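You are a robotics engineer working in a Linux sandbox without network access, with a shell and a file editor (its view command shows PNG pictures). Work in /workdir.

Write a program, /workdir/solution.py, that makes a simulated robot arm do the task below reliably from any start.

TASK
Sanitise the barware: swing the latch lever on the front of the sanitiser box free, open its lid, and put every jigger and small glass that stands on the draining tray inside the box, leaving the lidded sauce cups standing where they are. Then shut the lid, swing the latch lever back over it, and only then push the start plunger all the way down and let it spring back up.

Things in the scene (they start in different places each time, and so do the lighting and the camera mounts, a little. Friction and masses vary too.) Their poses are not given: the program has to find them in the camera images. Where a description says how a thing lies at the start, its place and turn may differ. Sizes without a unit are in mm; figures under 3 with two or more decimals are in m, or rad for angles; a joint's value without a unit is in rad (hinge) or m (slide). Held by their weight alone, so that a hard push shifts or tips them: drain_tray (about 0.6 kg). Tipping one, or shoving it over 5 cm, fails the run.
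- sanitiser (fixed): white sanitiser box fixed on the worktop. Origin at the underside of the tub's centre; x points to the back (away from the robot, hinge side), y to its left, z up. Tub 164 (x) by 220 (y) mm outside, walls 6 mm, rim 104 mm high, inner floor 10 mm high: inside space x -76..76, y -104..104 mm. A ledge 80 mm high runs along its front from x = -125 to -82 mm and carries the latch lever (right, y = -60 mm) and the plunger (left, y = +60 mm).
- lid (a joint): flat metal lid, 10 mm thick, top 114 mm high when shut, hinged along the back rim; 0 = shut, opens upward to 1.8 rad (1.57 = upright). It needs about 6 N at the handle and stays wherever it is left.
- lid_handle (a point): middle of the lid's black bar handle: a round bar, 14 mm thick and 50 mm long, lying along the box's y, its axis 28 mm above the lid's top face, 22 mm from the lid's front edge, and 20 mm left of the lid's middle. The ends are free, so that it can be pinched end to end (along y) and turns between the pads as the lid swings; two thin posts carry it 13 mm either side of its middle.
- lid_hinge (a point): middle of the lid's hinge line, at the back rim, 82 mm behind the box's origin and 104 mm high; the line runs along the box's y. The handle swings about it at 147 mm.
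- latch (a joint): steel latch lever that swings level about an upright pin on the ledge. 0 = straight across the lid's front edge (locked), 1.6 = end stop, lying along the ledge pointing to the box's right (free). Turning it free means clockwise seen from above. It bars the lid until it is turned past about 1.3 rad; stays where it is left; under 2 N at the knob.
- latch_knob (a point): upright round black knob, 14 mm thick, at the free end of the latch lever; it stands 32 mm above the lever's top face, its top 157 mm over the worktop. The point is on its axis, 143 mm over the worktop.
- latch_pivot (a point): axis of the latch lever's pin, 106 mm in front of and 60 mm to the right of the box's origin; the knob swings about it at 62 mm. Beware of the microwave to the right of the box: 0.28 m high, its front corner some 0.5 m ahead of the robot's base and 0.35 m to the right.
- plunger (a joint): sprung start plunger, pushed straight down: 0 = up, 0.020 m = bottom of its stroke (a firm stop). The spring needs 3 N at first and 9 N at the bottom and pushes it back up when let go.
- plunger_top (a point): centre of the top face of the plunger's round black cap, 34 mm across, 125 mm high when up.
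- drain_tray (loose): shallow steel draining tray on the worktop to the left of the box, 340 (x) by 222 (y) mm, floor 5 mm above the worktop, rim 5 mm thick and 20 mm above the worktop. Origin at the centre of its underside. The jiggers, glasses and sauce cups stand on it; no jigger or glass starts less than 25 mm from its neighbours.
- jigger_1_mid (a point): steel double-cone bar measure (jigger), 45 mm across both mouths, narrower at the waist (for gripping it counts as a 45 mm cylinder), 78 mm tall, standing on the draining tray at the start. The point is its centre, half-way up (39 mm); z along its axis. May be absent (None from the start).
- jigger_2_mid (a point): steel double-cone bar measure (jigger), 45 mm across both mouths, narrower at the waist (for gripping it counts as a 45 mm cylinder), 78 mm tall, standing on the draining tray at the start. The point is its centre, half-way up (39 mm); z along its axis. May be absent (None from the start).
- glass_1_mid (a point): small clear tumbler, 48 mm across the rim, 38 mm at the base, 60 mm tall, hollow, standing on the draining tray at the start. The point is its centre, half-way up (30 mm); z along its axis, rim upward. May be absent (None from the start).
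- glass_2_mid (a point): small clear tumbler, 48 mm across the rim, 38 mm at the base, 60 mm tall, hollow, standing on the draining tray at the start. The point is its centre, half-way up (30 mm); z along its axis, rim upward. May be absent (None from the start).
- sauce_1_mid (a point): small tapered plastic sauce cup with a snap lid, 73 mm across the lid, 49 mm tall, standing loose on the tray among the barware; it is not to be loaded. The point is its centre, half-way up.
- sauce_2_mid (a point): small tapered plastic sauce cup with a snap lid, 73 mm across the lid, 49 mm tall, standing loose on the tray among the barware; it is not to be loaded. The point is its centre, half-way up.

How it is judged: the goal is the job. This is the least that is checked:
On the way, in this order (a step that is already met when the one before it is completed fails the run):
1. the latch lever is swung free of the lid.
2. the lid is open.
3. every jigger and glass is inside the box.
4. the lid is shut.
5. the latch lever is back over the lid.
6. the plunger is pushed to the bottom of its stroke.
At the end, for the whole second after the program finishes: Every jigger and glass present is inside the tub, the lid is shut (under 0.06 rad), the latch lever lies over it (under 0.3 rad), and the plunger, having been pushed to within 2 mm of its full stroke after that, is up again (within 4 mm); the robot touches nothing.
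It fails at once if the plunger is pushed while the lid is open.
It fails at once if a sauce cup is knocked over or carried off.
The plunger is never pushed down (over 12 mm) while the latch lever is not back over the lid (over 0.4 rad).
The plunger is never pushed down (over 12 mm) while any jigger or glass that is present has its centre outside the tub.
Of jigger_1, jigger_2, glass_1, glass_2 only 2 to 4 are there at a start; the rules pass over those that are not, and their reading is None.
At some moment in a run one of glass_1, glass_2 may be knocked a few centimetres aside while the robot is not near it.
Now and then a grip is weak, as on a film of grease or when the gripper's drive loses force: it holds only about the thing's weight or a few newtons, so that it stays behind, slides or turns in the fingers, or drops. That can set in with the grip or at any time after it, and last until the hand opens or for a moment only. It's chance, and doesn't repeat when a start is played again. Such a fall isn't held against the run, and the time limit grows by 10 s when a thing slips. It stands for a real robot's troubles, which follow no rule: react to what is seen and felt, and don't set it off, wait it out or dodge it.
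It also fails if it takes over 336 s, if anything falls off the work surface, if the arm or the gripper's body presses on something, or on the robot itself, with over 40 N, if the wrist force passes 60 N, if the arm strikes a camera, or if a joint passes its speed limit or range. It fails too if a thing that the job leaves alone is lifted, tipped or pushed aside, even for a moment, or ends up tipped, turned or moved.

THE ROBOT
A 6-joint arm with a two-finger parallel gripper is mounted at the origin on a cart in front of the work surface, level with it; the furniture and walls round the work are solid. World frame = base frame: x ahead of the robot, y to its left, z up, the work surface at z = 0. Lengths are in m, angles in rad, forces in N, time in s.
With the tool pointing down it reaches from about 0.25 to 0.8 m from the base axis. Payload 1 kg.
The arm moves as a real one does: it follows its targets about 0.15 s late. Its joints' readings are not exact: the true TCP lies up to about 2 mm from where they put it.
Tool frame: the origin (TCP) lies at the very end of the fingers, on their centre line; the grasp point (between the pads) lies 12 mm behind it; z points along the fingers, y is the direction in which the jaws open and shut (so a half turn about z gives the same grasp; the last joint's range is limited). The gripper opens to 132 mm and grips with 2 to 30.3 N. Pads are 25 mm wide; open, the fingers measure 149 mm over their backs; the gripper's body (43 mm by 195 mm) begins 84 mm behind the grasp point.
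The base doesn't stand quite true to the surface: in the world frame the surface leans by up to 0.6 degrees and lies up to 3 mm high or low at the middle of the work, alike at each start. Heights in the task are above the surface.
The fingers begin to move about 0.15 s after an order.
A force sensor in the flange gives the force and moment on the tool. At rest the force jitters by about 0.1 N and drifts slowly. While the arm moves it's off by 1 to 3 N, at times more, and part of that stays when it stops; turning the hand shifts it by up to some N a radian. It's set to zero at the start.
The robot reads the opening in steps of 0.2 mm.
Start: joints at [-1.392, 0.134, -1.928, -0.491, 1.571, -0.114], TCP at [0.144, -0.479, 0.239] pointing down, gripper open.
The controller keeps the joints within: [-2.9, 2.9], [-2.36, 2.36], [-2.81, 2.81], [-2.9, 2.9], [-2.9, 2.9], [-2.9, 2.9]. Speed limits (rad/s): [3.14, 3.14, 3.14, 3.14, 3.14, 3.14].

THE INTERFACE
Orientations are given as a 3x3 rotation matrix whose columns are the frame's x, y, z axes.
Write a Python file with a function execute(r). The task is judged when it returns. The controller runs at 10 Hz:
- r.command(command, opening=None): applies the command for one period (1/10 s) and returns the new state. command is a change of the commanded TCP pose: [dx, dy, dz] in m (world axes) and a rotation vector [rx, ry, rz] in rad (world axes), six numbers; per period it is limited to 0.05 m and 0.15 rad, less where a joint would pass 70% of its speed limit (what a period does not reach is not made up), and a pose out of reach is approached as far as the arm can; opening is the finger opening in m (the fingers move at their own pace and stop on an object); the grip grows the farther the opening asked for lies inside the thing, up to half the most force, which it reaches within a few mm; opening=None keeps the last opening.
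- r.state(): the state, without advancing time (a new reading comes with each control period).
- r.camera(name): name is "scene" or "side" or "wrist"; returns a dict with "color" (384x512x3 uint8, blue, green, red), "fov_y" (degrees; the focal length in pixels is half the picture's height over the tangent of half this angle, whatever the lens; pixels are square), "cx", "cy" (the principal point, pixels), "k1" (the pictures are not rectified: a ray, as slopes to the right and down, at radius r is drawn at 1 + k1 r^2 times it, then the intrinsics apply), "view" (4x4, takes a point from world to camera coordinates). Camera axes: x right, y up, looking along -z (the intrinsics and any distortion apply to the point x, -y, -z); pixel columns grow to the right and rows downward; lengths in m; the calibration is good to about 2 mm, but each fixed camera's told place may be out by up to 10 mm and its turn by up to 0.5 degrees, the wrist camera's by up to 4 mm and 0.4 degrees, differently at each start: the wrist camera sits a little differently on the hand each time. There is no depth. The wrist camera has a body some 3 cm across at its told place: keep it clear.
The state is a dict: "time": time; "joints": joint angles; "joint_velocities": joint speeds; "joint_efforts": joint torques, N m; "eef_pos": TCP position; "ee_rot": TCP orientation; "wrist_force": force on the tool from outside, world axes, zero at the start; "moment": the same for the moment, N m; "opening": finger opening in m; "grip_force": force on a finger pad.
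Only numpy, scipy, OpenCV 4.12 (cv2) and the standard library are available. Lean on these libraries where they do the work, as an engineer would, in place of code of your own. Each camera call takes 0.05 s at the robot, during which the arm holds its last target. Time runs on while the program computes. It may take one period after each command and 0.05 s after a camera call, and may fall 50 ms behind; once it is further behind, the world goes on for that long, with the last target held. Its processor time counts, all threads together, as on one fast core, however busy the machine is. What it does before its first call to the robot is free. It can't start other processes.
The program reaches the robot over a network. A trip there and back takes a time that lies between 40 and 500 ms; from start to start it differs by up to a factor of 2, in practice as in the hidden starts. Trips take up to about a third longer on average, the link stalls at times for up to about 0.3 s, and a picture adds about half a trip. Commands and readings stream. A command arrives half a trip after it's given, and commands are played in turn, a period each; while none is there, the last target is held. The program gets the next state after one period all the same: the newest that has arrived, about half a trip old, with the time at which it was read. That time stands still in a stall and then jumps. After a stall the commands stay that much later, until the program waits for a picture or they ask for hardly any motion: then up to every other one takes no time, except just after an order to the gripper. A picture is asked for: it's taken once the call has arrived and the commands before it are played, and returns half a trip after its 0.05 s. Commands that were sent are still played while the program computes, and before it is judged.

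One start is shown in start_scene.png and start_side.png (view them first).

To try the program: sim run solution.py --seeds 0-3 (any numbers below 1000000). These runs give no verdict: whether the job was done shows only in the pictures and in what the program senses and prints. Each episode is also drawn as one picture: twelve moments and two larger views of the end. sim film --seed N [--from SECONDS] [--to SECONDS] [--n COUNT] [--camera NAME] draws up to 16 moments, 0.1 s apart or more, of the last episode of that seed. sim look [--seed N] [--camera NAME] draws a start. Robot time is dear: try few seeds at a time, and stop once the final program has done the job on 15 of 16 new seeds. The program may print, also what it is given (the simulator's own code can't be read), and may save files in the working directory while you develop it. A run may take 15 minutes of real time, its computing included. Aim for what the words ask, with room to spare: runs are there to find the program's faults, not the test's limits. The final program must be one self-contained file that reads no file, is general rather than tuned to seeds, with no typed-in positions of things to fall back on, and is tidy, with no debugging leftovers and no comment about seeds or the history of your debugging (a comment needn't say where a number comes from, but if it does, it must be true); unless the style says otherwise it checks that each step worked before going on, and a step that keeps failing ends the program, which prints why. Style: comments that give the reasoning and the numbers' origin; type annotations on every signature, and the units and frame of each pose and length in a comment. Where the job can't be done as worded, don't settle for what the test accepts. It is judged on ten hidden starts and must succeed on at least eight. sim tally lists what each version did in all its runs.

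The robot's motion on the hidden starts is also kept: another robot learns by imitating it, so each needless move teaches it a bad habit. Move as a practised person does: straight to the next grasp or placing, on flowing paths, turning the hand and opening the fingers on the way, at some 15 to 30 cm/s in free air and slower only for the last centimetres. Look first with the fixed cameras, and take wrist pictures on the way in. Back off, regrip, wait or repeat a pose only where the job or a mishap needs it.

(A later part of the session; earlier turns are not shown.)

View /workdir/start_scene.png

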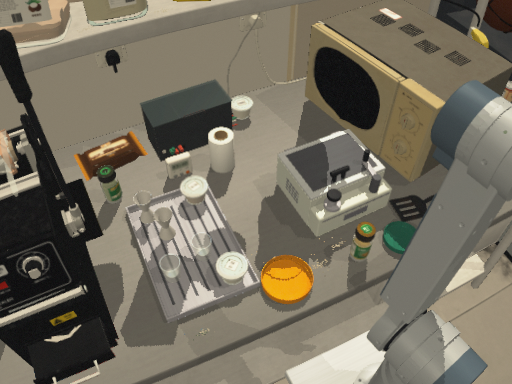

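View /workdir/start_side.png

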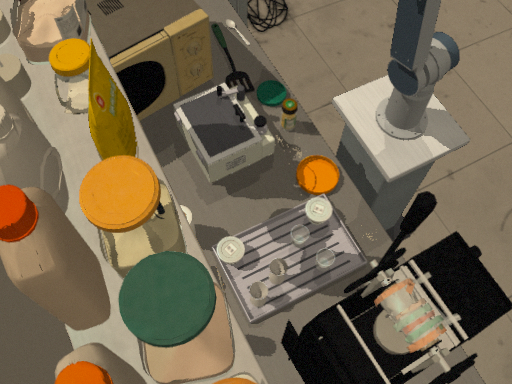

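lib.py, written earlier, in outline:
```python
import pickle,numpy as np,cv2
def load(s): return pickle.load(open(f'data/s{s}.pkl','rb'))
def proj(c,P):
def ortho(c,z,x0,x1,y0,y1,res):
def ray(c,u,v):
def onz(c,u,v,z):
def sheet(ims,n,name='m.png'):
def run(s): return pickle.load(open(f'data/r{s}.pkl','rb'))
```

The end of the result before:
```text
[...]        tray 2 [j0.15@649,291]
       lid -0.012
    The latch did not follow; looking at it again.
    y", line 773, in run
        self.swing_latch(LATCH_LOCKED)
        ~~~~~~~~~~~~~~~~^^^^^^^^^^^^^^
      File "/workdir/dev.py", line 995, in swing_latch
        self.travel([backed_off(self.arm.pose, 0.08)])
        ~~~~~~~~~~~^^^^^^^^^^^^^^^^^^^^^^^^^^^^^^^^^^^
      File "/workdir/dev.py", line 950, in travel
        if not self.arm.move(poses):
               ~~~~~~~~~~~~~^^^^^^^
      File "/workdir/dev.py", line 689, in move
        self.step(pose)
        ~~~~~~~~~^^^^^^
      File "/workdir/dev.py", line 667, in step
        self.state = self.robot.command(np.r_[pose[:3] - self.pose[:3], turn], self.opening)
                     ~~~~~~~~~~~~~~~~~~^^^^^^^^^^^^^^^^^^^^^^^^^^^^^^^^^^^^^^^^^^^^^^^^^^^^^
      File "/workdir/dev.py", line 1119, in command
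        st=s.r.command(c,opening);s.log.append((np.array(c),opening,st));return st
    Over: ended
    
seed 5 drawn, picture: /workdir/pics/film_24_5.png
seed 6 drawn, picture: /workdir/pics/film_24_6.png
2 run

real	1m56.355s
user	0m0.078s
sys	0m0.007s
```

```bash
cd /workdir; ls data/r* data/h*; python3 -c "
from lib import *
dump(6,24.5,30);print();dump(6,48,56)
sheet([p[1]['color'] for p in run(6)[1][3:]],4)"
```

View /workdir/m.png

View /workdir/pics/film_24_6.png

```text
data/r5.pkl
data/r6.pkl
24.61 [492. 207. 129.] [455.4 209.2 163.8] [-4.2 -0.5 -0.2] 0.066 66.1 0.0
24.71 [508. 207. 110.] [463.8 209.8 155.9] [-5.4 -1.  -0.2] 0.066 66.1 0.0
24.81 [514. 206.  94.] [477.5 209.7 144.4] [-5.6 -1.2  0. ] 0.066 66.1 0.0
24.90 [515. 206.  82.] [492.8 209.3 130.6] [-3.2 -0.6 -0.6] 0.066 66.1 0.0
24.99 [515. 206.  76.] [505.4 208.7 114.5] [-2.8 -1.5 -0.9] 0.066 66.1 0.0
25.11 [515. 206.  70.] [512.7 208.   95.3] [-3.3 -0.1 -0.6] 0.066 66.1 0.0
25.18 [515. 206.  64.] [513.9 207.8  87.1] [-3.3 -0.1 -0.9] 0.066 66.1 0.0
25.31 [515. 206.  59.] [514.8 207.7  77.3] [-3.7 -1.  -0.1] 0.066 66.1 0.0
25.39 [515. 206.  55.] [515.2 207.2  72.4] [-3.4 -1.  -0.6] 0.066 66.1 0.0
25.51 [515. 206.  55.] [515.4 206.5  65.3] [-3.5 -1.2 -1. ] 0.032 66.1 0.0
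25.58 [515. 206.  55.] [515.4 206.2  60.9] [-3.9 -1.1 -0.9] 0.032 66.1 0.0
25.71 [515. 206.  55.] [515.2 205.8  56.3] [-3.9 -1.1 -1.3] 0.032 66.1 0.0
25.80 [515. 206.  55.] [515.4 205.7  55.9] [-3.9 -0.7 -0.8] 0.032 54.5 0.0
25.90 [515. 206.  55.] [515.5 205.7  56. ] [-3.8 -0.8 -1.1] 0.032 43.9 15.1
26.01 [515. 206.  60.] [515.5 205.7  56. ] [-3.8 -0.7 -1.2] 0.032 43.9 15.1
26.01 [515. 206.  71.] [515.5 205.7  56. ] [-3.8 -0.7 -1.2] 0.032 43.9 15.1
26.21 [515. 206.  90.] [515.5 205.7  56. ] [-3.5 -0.8 -1.4] 0.032 43.9 15.2
26.30 [515. 206. 116.] [515.5 205.7  58.4] [-4.2 -1.2 -3.2] 0.032 43.9 15.2
26.41 [515. 206. 144.] [516.6 206.1  71.3] [-3.7 -0.5 -3.2] 0.032 43.9 15.2
26.50 [518. 200. 170.] [516.8 206.2  87.5] [-4.1 -0.8 -3.5] 0.032 43.9 15.2
26.61 [526. 179. 187.] [517.1 206.3 113.3] [-3.9 -1.1 -2.1] 0.032 43.9 15.2
26.71 [535. 154. 190.] [516.5 204.8 139.5] [-4.  -0.5 -2. ] 0.032 43.9 15.2
26.80 [545. 127. 190.] [518.1 198.6 162.4] [-4.1 -0.1 -1.5] 0.032 43.9 15.2
26.90 [555. 101. 190.] [525.  182.5 181.6] [-4.2 -0.2 -1.3] 0.032 43.9 15.2
27.00 [565.  75. 190.] [533.8 158.9 188.7] [-3.8 -0.3 -2.3] 0.032 43.9 15.2
27.11 [575.  49. 190.] [543.7 130.7 190.2] [-4.   0.2 -2.6] 0.032 43.9 15.2
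27.21 [584.  23. 190.] [553.7 104.6 192.6] [-5.  -1.7 -2. ] 0.032 43.9 15.2
27.31 [594.  -3. 190.] [563.6  78.4 192.9] [-4.1 -0.9 -1.2] 0.032 43.9 15.2
27.40 [604. -29. 190.] [572.5  54.5 192.8] [-4.2 -0.5 -2.6] 0.032 43.9 15.2
27.48 [614. -54. 183.] [580.7  32.7 192.7] [-3.8 -0.9 -2.5] 0.032 43.9 15.2
27.61 [619. -70. 161.] [593.1   0.1 192.8] [-2.8 -0.5 -2. ] 0.032 43.9 15.2
27.71 [621. -73. 134.] [603.1 -25.9 192. ] [-4.1 -0.6 -2.3] 0.032 43.9 15.2
27.80 [621. -73. 109.] [611.6 -48.  185.9] [-3.3 -1.  -0.8] 0.032 43.9 15.2
27.90 [621. -73.  90.] [618.2 -65.3 168.8] [-3.6 -2.5 -0.6] 0.032 43.9 15.2
28.00 [621. -73.  79.] [620.2 -72.4 142.9] [-3.3 -2.5 -1.7] 0.032 43.9 15.2
28.10 [621. -73.  73.] [620.9 -73.3 118.3] [-8.5  5.6 21.4] 0.032 43.9 15.0
28.21 [621. -73. 118.] [625.2 -74.3 104.4] [-3.3 -1.2 -1.6] 0.032 43.7 15.1
28.31 [621. -73. 118.] [622.4 -73.6  86.2] [-2.8 -0.9 -1.9] 0.066 43.7 15.1
28.41 [621. -73. 118.] [620.5 -73.3  83. ] [-3.9 -0.8 -5.5] 0.066 43.7 15.1
28.50 [621. -73. 118.] [621.6 -73.5 103.8] [-4.3 -0.8 -0.8] 0.066 43.7 15.1
28.60 [621. -73. 118.] [623.4 -74.  119.1] [-3.8 -1.3 -0.5] 0.066 52.0 0.0
28.70 [621. -73. 122.] [622.4 -73.8 119.4] [-3.9 -1.3 -2. ] 0.13 64.2 0.0
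28.79 [621. -73. 134.] [621.3 -73.6 118.1] [-3.7 -1.1 -1.3] 0.13 65.7 0.0
28.91 [615. -75. 150.] [620.8 -73.6 118.2] [-3.8 -1.1 -1.8] 0.13 66.1 0.0
29.00 [599. -79. 166.] [620.6 -73.7 122. ] [-4.3 -0.9 -2.1] 0.13 74.1 0.0
29.10 [579. -85. 180.] [619.6 -74.2 132.1] [-3.5 -1.  -2.7] 0.13 96.1 0.0
29.21 [561. -90. 193.] [613.3 -76.1 148. ] [-3.  -0.6 -2. ] 0.13 121.5 0.0
29.31 [548. -94. 202.] [599.7 -80.1 163.9] [-3.6 -0.6 -1.2] 0.13 129.0 0.0
29.40 [540. -96. 208.] [583.5 -84.8 177.9] [-4.3 -0.8 -1.4] 0.13 129.9 0.0
29.51 [537. -97. 210.] [565.1 -90.2 192.7] [-4.3 -0.7  0.6] 0.13 129.9 0.0

48.19 [ 616. -169.   60.] [ 615.9 -169.6   45.6] [-3.8 -1.3 -0.7] 0.07 66.1 0.0
48.30 [ 616. -169.   77.] [ 615.9 -169.6   45.6] [-3.7 -1.4 -1. ] 0.07 66.1 0.0
48.40 [ 616. -169.  101.] [ 615.8 -169.6   45.6] [-3.6 -1.3 -1.1] 0.07 66.1 0.0
48.50 [ 616. -169.  127.] [ 616.2 -169.7   50.2] [-4.3 -0.8 -1.6] 0.07 69.5 0.0
48.60 [ 616. -169.  154.] [ 616.8 -170.    63.3] [-3.7 -0.4 -2. ] 0.07 69.9 0.0
48.70 [ 616. -169.  181.] [ 616.9 -170.    81.7] [-4.3 -0.7 -1.8] 0.07 69.9 0.0
48.79 [ 616. -169.  208.] [ 617.1 -170.1  103.2] [-3.2 -0.5 -2.4] 0.07 70.1 0.0
48.90 [ 616. -169.  235.] [ 616.9 -170.   131.4] [-3.7 -1.6 -1.6] 0.07 70.1 0.0
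49.00 [ 616. -169.  261.] [ 615.3 -169.3  156.3] [-3.9 -0.4 -2. ] 0.07 70.1 0.0
49.10 [ 617. -168.  288.] [ 615.4 -169.1  183. ] [-4.3 -1.  -1.3] 0.07 70.1 0.0
49.19 [ 627. -152.  305.] [ 615.7 -168.8  207.8] [-3.2 -1.3 -1.2] 0.07 70.1 0.0
49.30 [ 642. -130.  306.] [ 615.9 -168.1  236.6] [-3.5 -1.2 -1.2] 0.07 70.1 0.0
49.38 [ 658. -110.  299.] [ 616.1 -167.7  256.5] [-2.4 -0.8 -1.3] 0.07 70.1 0.0
49.49 [ 672. -104.  282.] [ 619.2 -165.3  285.9] [-4.6 -2.  -0.5] 0.07 70.1 0.0
49.58 [ 679. -104.  267.] [ 627.8 -154.2  301.3] [-3.1 -2.8 -1. ] 0.07 70.1 0.0
49.70 [ 684. -104.  257.] [ 643.9 -131.3  308.2] [-4.9 -1.2 -0.3] 0.07 70.1 0.0
49.78 [ 686. -104.  252.] [ 656.1 -116.8  301.8] [-4.4 -0.5 -0. ] 0.07 70.1 0.0
49.90 [ 689. -104.  247.] [ 670.1 -107.3  283.7] [-3.6  0.1 -1.3] 0.07 70.1 0.0
49.99 [ 692. -104.  242.] [ 676.8 -105.9  269.7] [-3.6 -0.9 -1.6] 0.07 70.1 0.0
50.10 [ 693. -104.  238.] [ 682.2 -106.2  259.4] [-3.9 -0.6 -1.3] 0.07 70.1 0.0
50.19 [ 693. -104.  238.] [ 685.6 -106.1  254. ] [-3.8 -0.6 -1.3] 0.042 70.1 0.0
50.30 [ 693. -104.  238.] [ 689.  -105.8  248.3] [-3.4 -0.9 -1. ] 0.042 70.1 0.0
50.39 [ 693. -104.  238.] [ 691.3 -105.5  243.3] [-3.8 -0.8 -1.5] 0.042 70.1 0.0
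50.50 [ 693. -104.  238.] [ 692.8 -105.3  239.4] [-3.4 -0.8 -1.1] 0.042 70.1 0.0
50.60 [ 693. -104.  238.] [ 693.3 -105.2  239. ] [-3.5 -0.9 -0.8] 0.042 55.1 0.0
50.69 [ 693. -104.  238.] [ 693.4 -105.3  239. ] [-4.4 -1.8 -0.8] 0.042 50.0 15.2
50.80 [ 689. -104.  238.] [ 693.4 -105.3  239. ] [-5.7 -1.6 -0.5] 0.042 50.0 15.2
50.89 [ 680. -104.  240.] [ 693.4 -105.3  239. ] [-6.6 -1.2  0.2] 0.042 50.0 15.2
51.00 [ 669. -103.  240.] [ 693.4 -105.3  239. ] [-6.7 -1.5  0.4] 0.042 50.0 15.1
51.08 [ 658. -103.  240.] [ 693.4 -105.3  239. ] [-6.9 -1.4 -1.3] 0.042 50.0 15.2
51.18 [ 648. -102.  239.] [ 690.6 -105.   239.5] [ 0.7 -8.6 -0.6] 0.042 50.0 15.2
51.29 [ 637. -102.  237.] [ 681.  -104.6  240.4] [ 0.4 -8.9 -2. ] 0.042 50.0 15.2
51.40 [ 627. -101.  235.] [ 669.6 -104.   240.8] [-0.  -7.8 -1.4] 0.042 50.0 15.2
51.50 [ 617. -101.  232.] [ 659.  -103.5  240.3] [ 0.  -7.8 -2.8] 0.042 50.0 15.2
51.60 [ 607. -100.  228.] [ 648.3 -102.9  239.1] [ 0.7 -7.6 -2.9] 0.042 50.0 15.2
51.68 [ 597. -100.  223.] [ 639.5 -102.5  237.5] [ 0.8 -8.2 -3.1] 0.042 50.0 15.2
51.80 [588. -99. 218.] [ 627.4 -101.8  234.4] [ 1.4 -7.5 -3.9] 0.042 50.0 15.2
51.90 [579. -99. 212.] [ 617.2 -101.3  230.9] [ 1.5 -7.5 -4.2] 0.042 50.0 15.2
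52.00 [571. -98. 205.] [ 607.3 -100.8  226.8] [ 2.  -8.  -4.9] 0.042 50.0 15.2
52.10 [563. -98. 198.] [ 597.7 -100.3  221.9] [ 2.8 -7.5 -6.2] 0.042 50.0 15.2
52.19 [555. -98. 190.] [589.3 -99.8 216.9] [ 4.2 -8.1 -7. ] 0.042 50.0 15.2
52.29 [549. -97. 182.] [580.6 -99.3 210.8] [ 4.8 -8.1 -7.6] 0.042 50.0 15.2
52.40 [543. -97. 173.] [571.7 -98.8 203.7] [  8.2  -8.9 -10.7] 0.042 50.0 15.2
52.49 [537. -97. 164.] [564.1 -98.4 197.5] [ 18.4 -11.6 -20.6] 0.042 50.0 15.2
52.60 [532. -97. 155.] [557. -98. 191.] [ 17.4 -10.2 -16. ] 0.042 50.0 15.2
52.69 [528. -96. 145.] [551.8 -97.7 185. ] [ 13.9  -8.4 -11.3] 0.042 50.0 15.2
52.77 [525. -96. 135.] [547.7 -97.5 179.6] [ 9.8 -7.7 -7.4] 0.042 50.0 15.2
52.88 [524. -96. 131.] [541.9 -97.2 170.9] [ 1.9 -5.4 -0.9] 0.042 50.0 15.2
53.00 [524. -96. 130.] [535.7 -96.8 159.2] [-4.  -4.5  2.3] 0.042 50.0 15.2
53.10 [524. -96. 129.] [531.3 -96.6 149.1] [-6.2 -4.5  2.4] 0.042 50.0 15.2
53.19 [524. -96. 128.] [528.5 -96.4 141.2] [-2.6 -5.5  1.6] 0.042 50.0 15.2
53.30 [524. -96. 127.] [526.8 -96.3 135.9] [ 1.  -4.7  0.1] 0.042 50.0 15.2
53.38 [524. -96. 126.] [526.4 -96.2 134.4] [-0.3 -3.8  1.1] 0.042 50.0 15.2
53.50 [524. -96. 125.] [525.9 -96.2 132.7] [ 0.3 -3.   1.2] 0.042 50.0 15.2
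53.58 [524. -96. 124.] [525.8 -96.2 132.2] [-6.  -1.8  9. ] 0.042 50.0 15.2
53.69 [524. -96. 124.] [525.9 -96.2 132.1] [-13.2  -0.4  16.6] 0.07 50.0 15.2
53.79 [524. -96. 124.] [525.9 -96.2 132.1] [-20.2   0.4  23.1] 0.07 50.0 15.2
53.90 [524. -96. 124.] [526.1 -96.2 131.9] [-20.9   0.6  25.6] 0.07 50.0 15.2
53.99 [524. -96. 124.] [526.3 -96.2 131.6] [-19.4   0.5  26. ] 0.07 50.0 15.2
54.10 [524. -96. 124.] [524.2 -95.5 126.4] [-3.6 -1.  -0.5] 0.07 63.9 0.0
54.56 [524. -96. 129.] [523.6 -96.3 125.1] [-3.7 -0.8 -0.8] 0.044 70.1 0.0
54.66 [524. -96. 141.] [523.6 -96.4 125. ] [-3.8 -0.6 -0.7] 0.044 70.1 0.0
54.76 [524. -96. 159.] [522.8 -96.3 124. ] [-3.6 -0.9 -1.2] 0.044 70.1 0.0
54.85 [523. -98. 182.] [522.3 -96.2 127.7] [-3.3 -1.2 -2.3] 0.044 56.7 0.0
54.96 [ 519. -107.  190.] [523.5 -96.1 140.9] [ 24.4  -1.7 -16.4] 0.044 50.0 15.1
55.04 [523. -97. 147.] [523.7 -96.2 155. ] [ 21.8   1.5 -18.1] 0.044 50.0 15.1
55.16 [523. -97. 147.] [521.5 -96.1 174.9] [ 21.2  22.  -20.6] 0.044 49.0 14.4
ls: cannot access 'data/h*': No such file or directory
```

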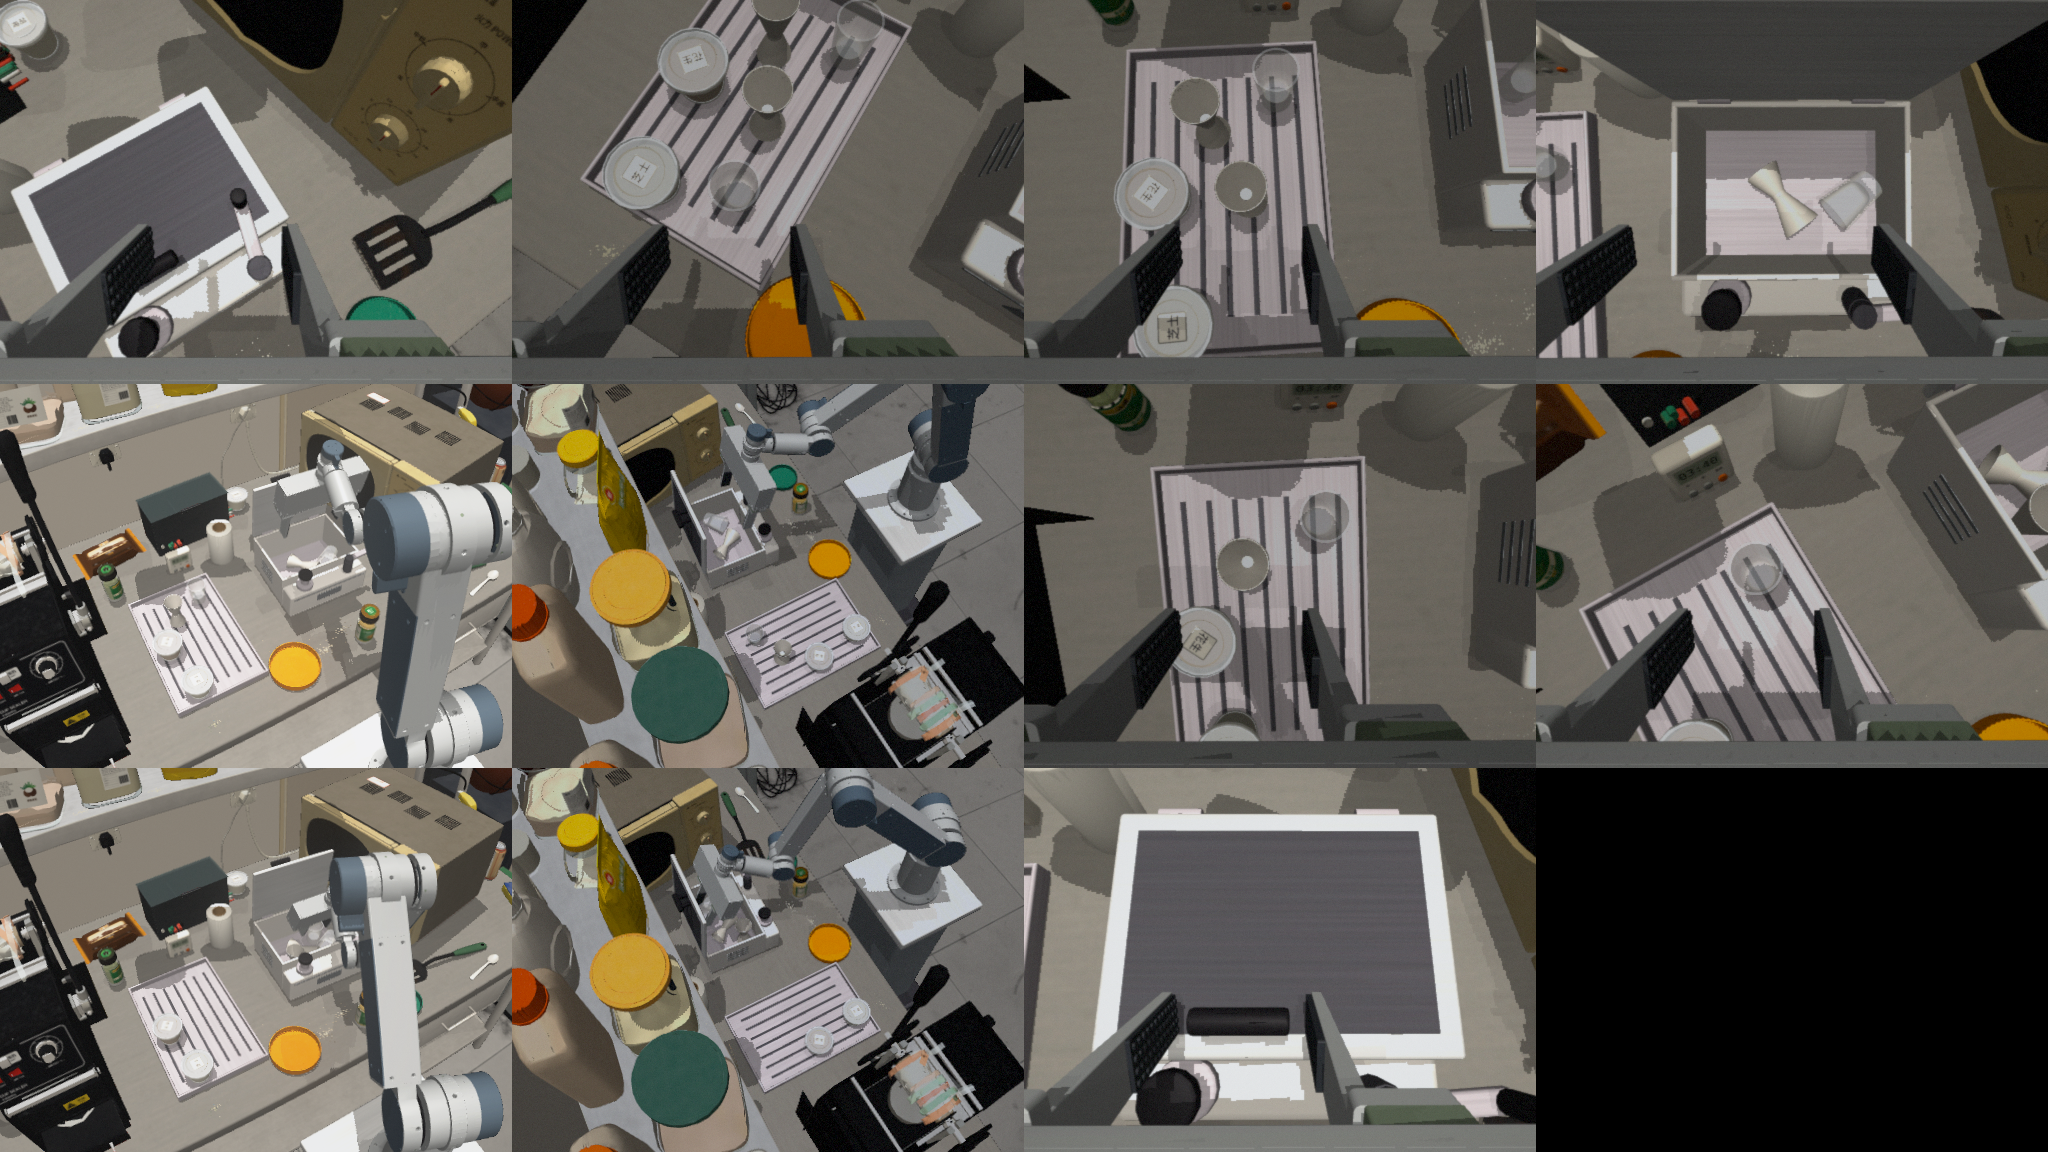

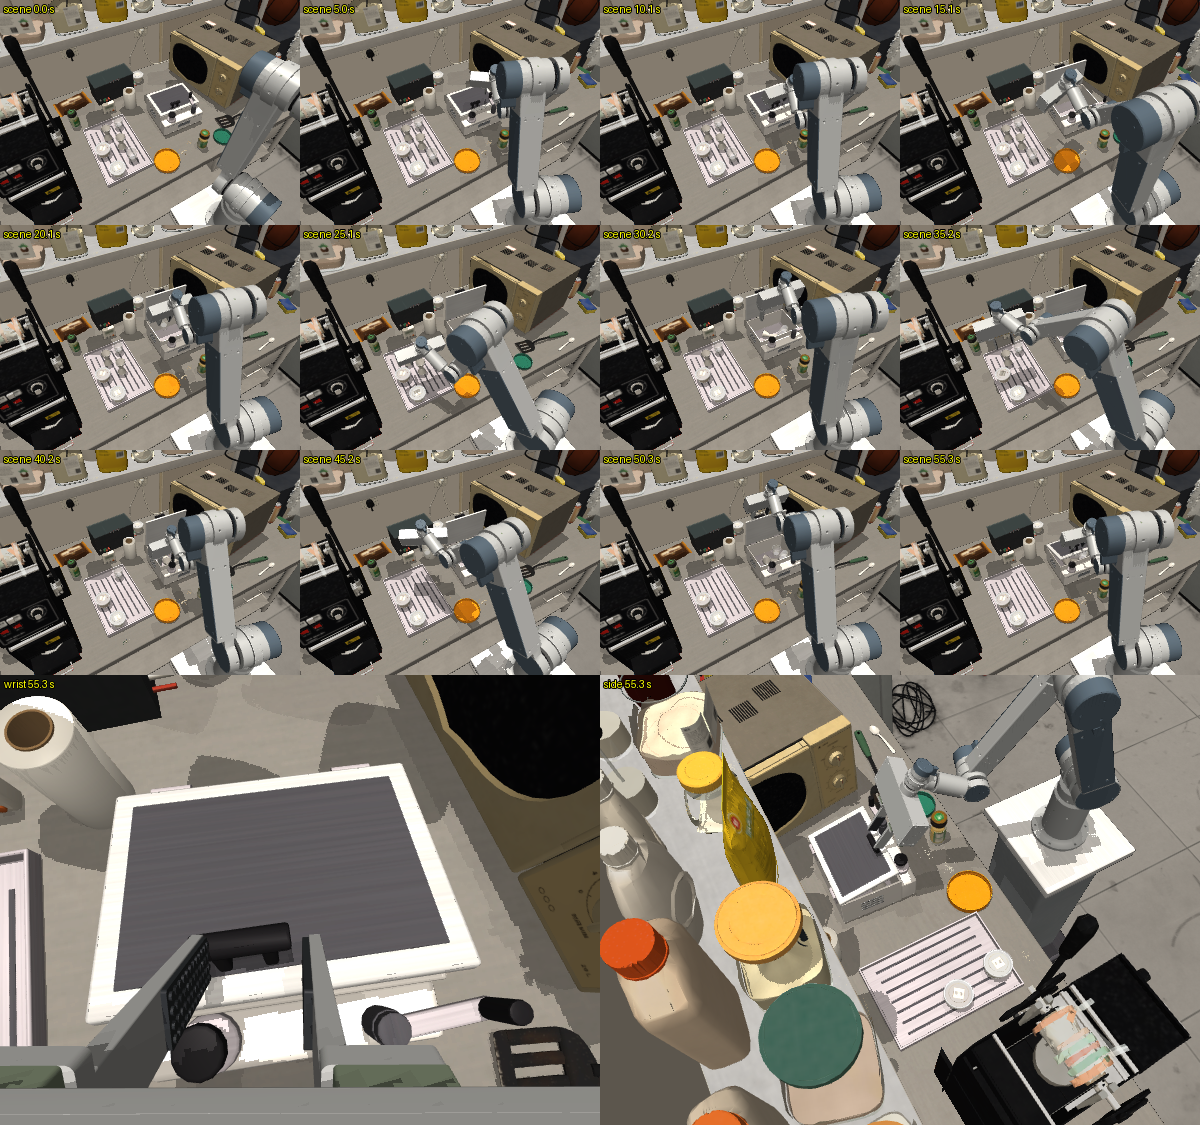

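```bash
cd /workdir; sim film --seed 6 --from 19.6 --to 28.6 --n 16 --camera wrist; sim film --seed 6 --from 27.8 --to 28.9 --n 12 --camera wrist; python3 -c "
from lib import *
dump(6,17,22.4);print();dump(5,26.6,28.6);print();dump(5,9.5,12.5,2)"
```

```text
picture: /workdir/pics/part_0_6.png
picture: /workdir/pics/part_1_6.png
17.00 [429. 191.  65.] [419.2 185.4 110.4] [-4.3 -1.9 -1.2] 0.066 66.1 0.0
17.05 [429. 191.  58.] [423.2 187.9 102.8] [-4.  -1.4 -0.4] 0.066 66.1 0.0
17.05 [429. 191.  53.] [423.2 187.9 102.8] [-4.  -1.4 -0.4] 0.066 66.1 0.0
17.29 [429. 191.  47.] [426.2 189.4  66.6] [-4.8 -0.8 -2. ] 0.066 66.1 0.0
17.40 [429. 191.  41.] [427.6 189.6  64.3] [-3.9 -0.6 -0.5] 0.066 66.1 0.0
17.50 [429. 191.  37.] [429.1 190.2  61.2] [-3.1 -0.6 -0.6] 0.066 66.1 0.0
17.59 [429. 191.  37.] [429.3 190.2  55.5] [-3.7 -1.  -0.9] 0.032 66.1 0.0
17.70 [429. 191.  37.] [429.2 190.2  48.7] [-3.5 -0.8 -1.3] 0.032 66.1 0.0
17.79 [429. 191.  37.] [429.2 190.2  43.3] [-3.7 -1.1 -0.8] 0.032 66.1 0.0
17.90 [429. 191.  37.] [429.1 190.1  38.6] [-3.6 -1.4 -0.6] 0.032 66.1 0.0
18.00 [429. 191.  37.] [429.2 190.2  37.6] [-4.  -1.  -0.9] 0.032 57.8 0.0
18.09 [429. 191.  37.] [429.4 190.2  37.8] [-4.  -0.9 -1.6] 0.032 45.6 15.0
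18.20 [429. 191.  42.] [429.4 190.2  37.8] [-4.  -0.9 -1.8] 0.032 45.6 15.0
18.29 [429. 191.  53.] [429.4 190.2  37.9] [-3.7 -1.  -1.9] 0.032 45.6 15.0
18.40 [429. 191.  72.] [429.4 190.2  37.9] [-3.9 -1.  -1.6] 0.032 45.6 15.0
18.50 [429. 191.  97.] [429.4 190.2  37.9] [-4.1 -1.2 -1.5] 0.032 45.6 15.0
18.60 [429. 191. 125.] [429.9 190.4  40.7] [-3.4 -0.8 -3.3] 0.032 45.6 15.0
18.68 [432. 185. 152.] [430.7 190.7  48.4] [-3.5 -1.5 -2.5] 0.032 45.6 15.0
18.79 [442. 166. 168.] [430.8 190.8  67.1] [-4.3 -0.7 -1.8] 0.032 45.6 15.0
18.89 [455. 142. 172.] [431.2 190.9  90.1] [-4.1 -1.2 -2.9] 0.032 45.6 15.0
18.99 [467. 117. 172.] [431.7 191.1 117.1] [-3.9 -0.4 -1.6] 0.032 45.6 15.0
19.09 [480.  93. 172.] [432.4 187.  142.6] [-5.2  0.2 -1.5] 0.032 45.6 15.0
19.20 [493.  68. 172.] [440.6 171.5 163.3] [-5.1 -0.1 -0.9] 0.032 45.6 15.0
19.29 [506.  44. 172.] [451.1 151.6 170.6] [-4.6  0.1 -1.6] 0.032 45.6 15.0
19.40 [519.  19. 172.] [464.4 125.3 173.2] [-4.1 -0.9 -1.7] 0.032 45.6 15.0
19.49 [531.  -6. 172.] [476.2 102.8 174.3] [-3.9 -0.3 -1.8] 0.032 45.6 15.0
19.59 [544. -30. 172.] [489.   78.2 174.2] [-3.6 -0.9 -1. ] 0.032 45.6 15.0
19.67 [557. -55. 172.] [498.6  59.8 174.1] [-4.1 -0.3 -0.8] 0.032 45.6 15.0
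19.79 [570. -79. 172.] [514.7  29.2 174.1] [-3.2 -1.2 -2.5] 0.032 45.6 15.0
19.90 [ 582. -104.  172.] [528.7   2.6 174.1] [-3.8 -0.9 -2.4] 0.032 45.6 15.0
20.00 [ 595. -129.  172.] [541.6 -21.9 174.1] [-3.5 -0.1 -0.4] 0.032 45.6 15.0
20.07 [ 607. -152.  164.] [550.2 -38.3 174.1] [-3.9  0.2 -1.8] 0.032 45.6 15.0
20.15 [ 614. -166.  142.] [560.9 -58.7 174.2] [-3.8  0.  -1.1] 0.032 45.6 15.0
20.15 [ 616. -169.  115.] [560.9 -58.7 174.2] [-3.8  0.  -1.1] 0.032 45.6 15.0
20.40 [ 616. -169.   90.] [ 593.4 -120.   173.5] [-4.3 -0.1 -1.2] 0.032 45.6 15.0
20.49 [ 616. -169.   72.] [ 604.  -140.1  169.6] [-4.  -0.7 -0.1] 0.032 45.6 15.0
20.60 [ 616. -169.   61.] [ 612.3 -156.4  154.4] [-4.  -1.8 -0.3] 0.032 45.6 15.0
20.69 [ 616. -169.   55.] [ 615.9 -163.6  132.6] [-4.  -1.5 -1.4] 0.032 45.6 15.0
20.80 [ 616. -169.   49.] [ 616.3 -165.6  103.9] [-3.9 -1.6 -2.4] 0.032 45.6 15.0
20.89 [ 616. -169.   45.] [ 616.  -165.6   84. ] [-4.2 -1.1 -1.8] 0.032 45.6 15.0
21.00 [ 616. -169.   45.] [ 615.9 -165.5   68.2] [-4.3 -1.2 -1.8] 0.066 45.6 15.0
21.07 [ 616. -169.   45.] [ 616.1 -165.7   61.6] [-3.6 -1.  -2.4] 0.066 45.6 15.0
21.19 [ 616. -169.   45.] [ 616.5 -167.2   54.6] [-3.8 -1.1 -2. ] 0.066 45.6 15.0
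21.28 [ 616. -169.   45.] [ 616.3 -168.2   49.6] [-3.7 -0.7 -1.7] 0.066 45.6 15.0
21.40 [ 616. -169.   45.] [ 616.  -168.9   46.4] [-3.6 -1.  -0.5] 0.066 49.6 0.0
21.49 [ 616. -169.   50.] [ 616.2 -169.3   46.5] [-3.9 -1.  -0.7] 0.066 63.0 0.0
21.59 [ 616. -169.   61.] [ 616.3 -169.5   46.5] [-4.  -0.8 -0.5] 0.066 65.7 0.0
21.70 [ 616. -169.   80.] [ 616.2 -169.5   46.2] [-4.  -0.8 -0.4] 0.066 65.9 0.0
21.80 [ 616. -169.  105.] [ 616.1 -169.5   46.1] [-3.8 -0.9 -0.5] 0.066 66.1 0.0
21.90 [ 615. -168.  133.] [ 615.9 -169.4   46.7] [-4.1 -0.4 -1.4] 0.066 66.1 0.0
21.99 [ 609. -153.  155.] [ 616.7 -169.8   55. ] [-3.7 -0.  -2.3] 0.066 66.1 0.0
22.10 [ 598. -128.  160.] [ 617.  -169.9   72.7] [-4.2 -0.9 -2.1] 0.066 66.1 0.0
22.20 [ 587. -103.  161.] [ 617.2 -170.    95. ] [-4.  -0.9 -1.2] 0.066 66.1 0.0
22.29 [576. -77. 161.] [ 617.  -169.9  119.5] [-4.1 -0.9 -1.8] 0.066 66.1 0.0
22.39 [564. -52. 161.] [ 613.5 -164.2  145.2] [-3.2 -2.4 -1.5] 0.066 66.1 0.0

26.67 [590.  30. 172.] [550.6  88.2 174.5] [-3.4 -1.3 -1.5] 0.032 45.2 15.0
26.77 [606.   7. 172.] [566.1  65.2 174.5] [-3.3 -1.9 -2.8] 0.032 45.2 15.0
26.88 [621. -16. 172.] [582.9  40.2 174.6] [-3.8 -1.8 -1.9] 0.032 45.2 15.0
26.97 [636. -39. 165.] [597.1  19.  174.6] [-4.  -2.1 -2.6] 0.032 45.2 15.0
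27.07 [645. -52. 143.] [612.7  -4.  174.5] [-2.7 -3.  -2.8] 0.032 45.2 15.0
27.18 [647. -55. 116.] [629.4 -28.2 170.8] [-3.4 -2.6 -0.2] 0.032 45.2 15.0
27.27 [647. -55.  91.] [640.  -44.3 157.6] [-3.6 -2.4 -1.7] 0.032 45.2 15.0
27.37 [647. -55.  73.] [645.5 -53.4 133.9] [-3.5 -2.7 -2.5] 0.032 45.2 15.0
27.47 [647. -55.  62.] [646.3 -55.6 107.1] [-2.6 -2.4 -2.7] 0.032 45.2 15.1
27.57 [647. -55.  55.] [646.  -55.7  83.5] [-3.4 -2.5 -2.7] 0.032 45.2 15.1
27.67 [647. -55.  50.] [645.9 -55.6  70. ] [-3.9 -2.8 -2. ] 0.032 45.2 15.1
27.77 [647. -55.  45.] [646.4 -55.7  60.7] [-3.9 -2.4 -2.2] 0.032 45.2 15.0
27.88 [647. -55.  45.] [647.  -55.7  54.7] [-3.7 -2.6 -2.7] 0.066 45.2 15.0
27.97 [647. -55.  45.] [647.  -55.7  49.6] [-3.2 -2.2 -1.7] 0.066 45.2 15.0
28.07 [647. -55.  45.] [646.8 -55.7  46.7] [-3.9 -2.5 -1.1] 0.066 49.2 0.0
28.18 [647. -55.  50.] [647.2 -55.8  46.9] [-3.8 -2.1 -1.5] 0.066 63.3 0.0
28.26 [647. -55.  61.] [647.3 -55.8  46.9] [-3.8 -2.3 -1.5] 0.066 65.5 0.0
28.38 [647. -55.  79.] [647.1 -55.7  47.4] [-3.8 -2.7 -2.3] 0.066 65.9 0.0
28.48 [647. -55. 104.] [647.9 -55.9  56.2] [-3.9 -1.8 -2.9] 0.066 66.1 0.0
28.57 [646. -54. 131.] [648.1 -55.9  72.3] [-4.3 -1.9 -2.5] 0.066 66.1 0.0

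9.60 [542. -73. 146.] [530.  -76.9 175.5] [-3.8 -2.8 -0.6] 0.07 70.1 0.0
9.81 [547. -74. 136.] [540.2 -76.4 153.5] [-4.1 -2.1 -1.3] 0.07 70.1 0.0
10.01 [549. -74. 132.] [545.8 -77.  141.2] [-3.8 -2.5 -1.4] 0.042 70.1 0.0
10.21 [549. -74. 132.] [548.8 -75.6 133.3] [-3.7 -2.5 -1.7] 0.042 67.2 0.0
10.42 [550. -74. 136.] [549.3 -73.7 133. ] [-5.4 -0.7 -1.4] 0.042 50.0 15.2
10.61 [558. -75. 155.] [549.3 -73.7 132.9] [-11.5   1.1   1.4] 0.042 50.0 15.2
10.80 [568. -76. 174.] [552.4 -74.1 143.1] [-14.1   2.1  -4.3] 0.042 50.0 15.2
11.01 [581. -77. 191.] [561.7 -75.  163.2] [-24.2   2.9   2.4] 0.042 50.0 15.1
11.21 [596. -78. 206.] [575.3 -76.3 182.9] [-21.9   2.7   4.8] 0.042 50.0 15.1
11.41 [613. -80. 218.] [591.1 -77.7 200. ] [-18.    2.8   5.2] 0.042 50.0 15.1
11.62 [632. -82. 228.] [607.9 -79.3 214.2] [-5.7  1.  -7.4] 0.042 50.0 15.1
11.81 [652. -83. 235.] [625.8 -80.9 225.5] [-8.6  0.7 -5.3] 0.042 50.0 15.1
12.01 [673. -85. 239.] [645.9 -82.7 234.4] [-8.3  1.3 -3.3] 0.042 50.0 15.1
12.21 [694. -87. 241.] [666.8 -84.5 240.2] [-8.1  1.1 -1.4] 0.042 50.0 15.1
12.42 [714. -89. 239.] [689.2 -86.5 242.9] [-7.9  1.1 -0.7] 0.042 50.0 15.2
```

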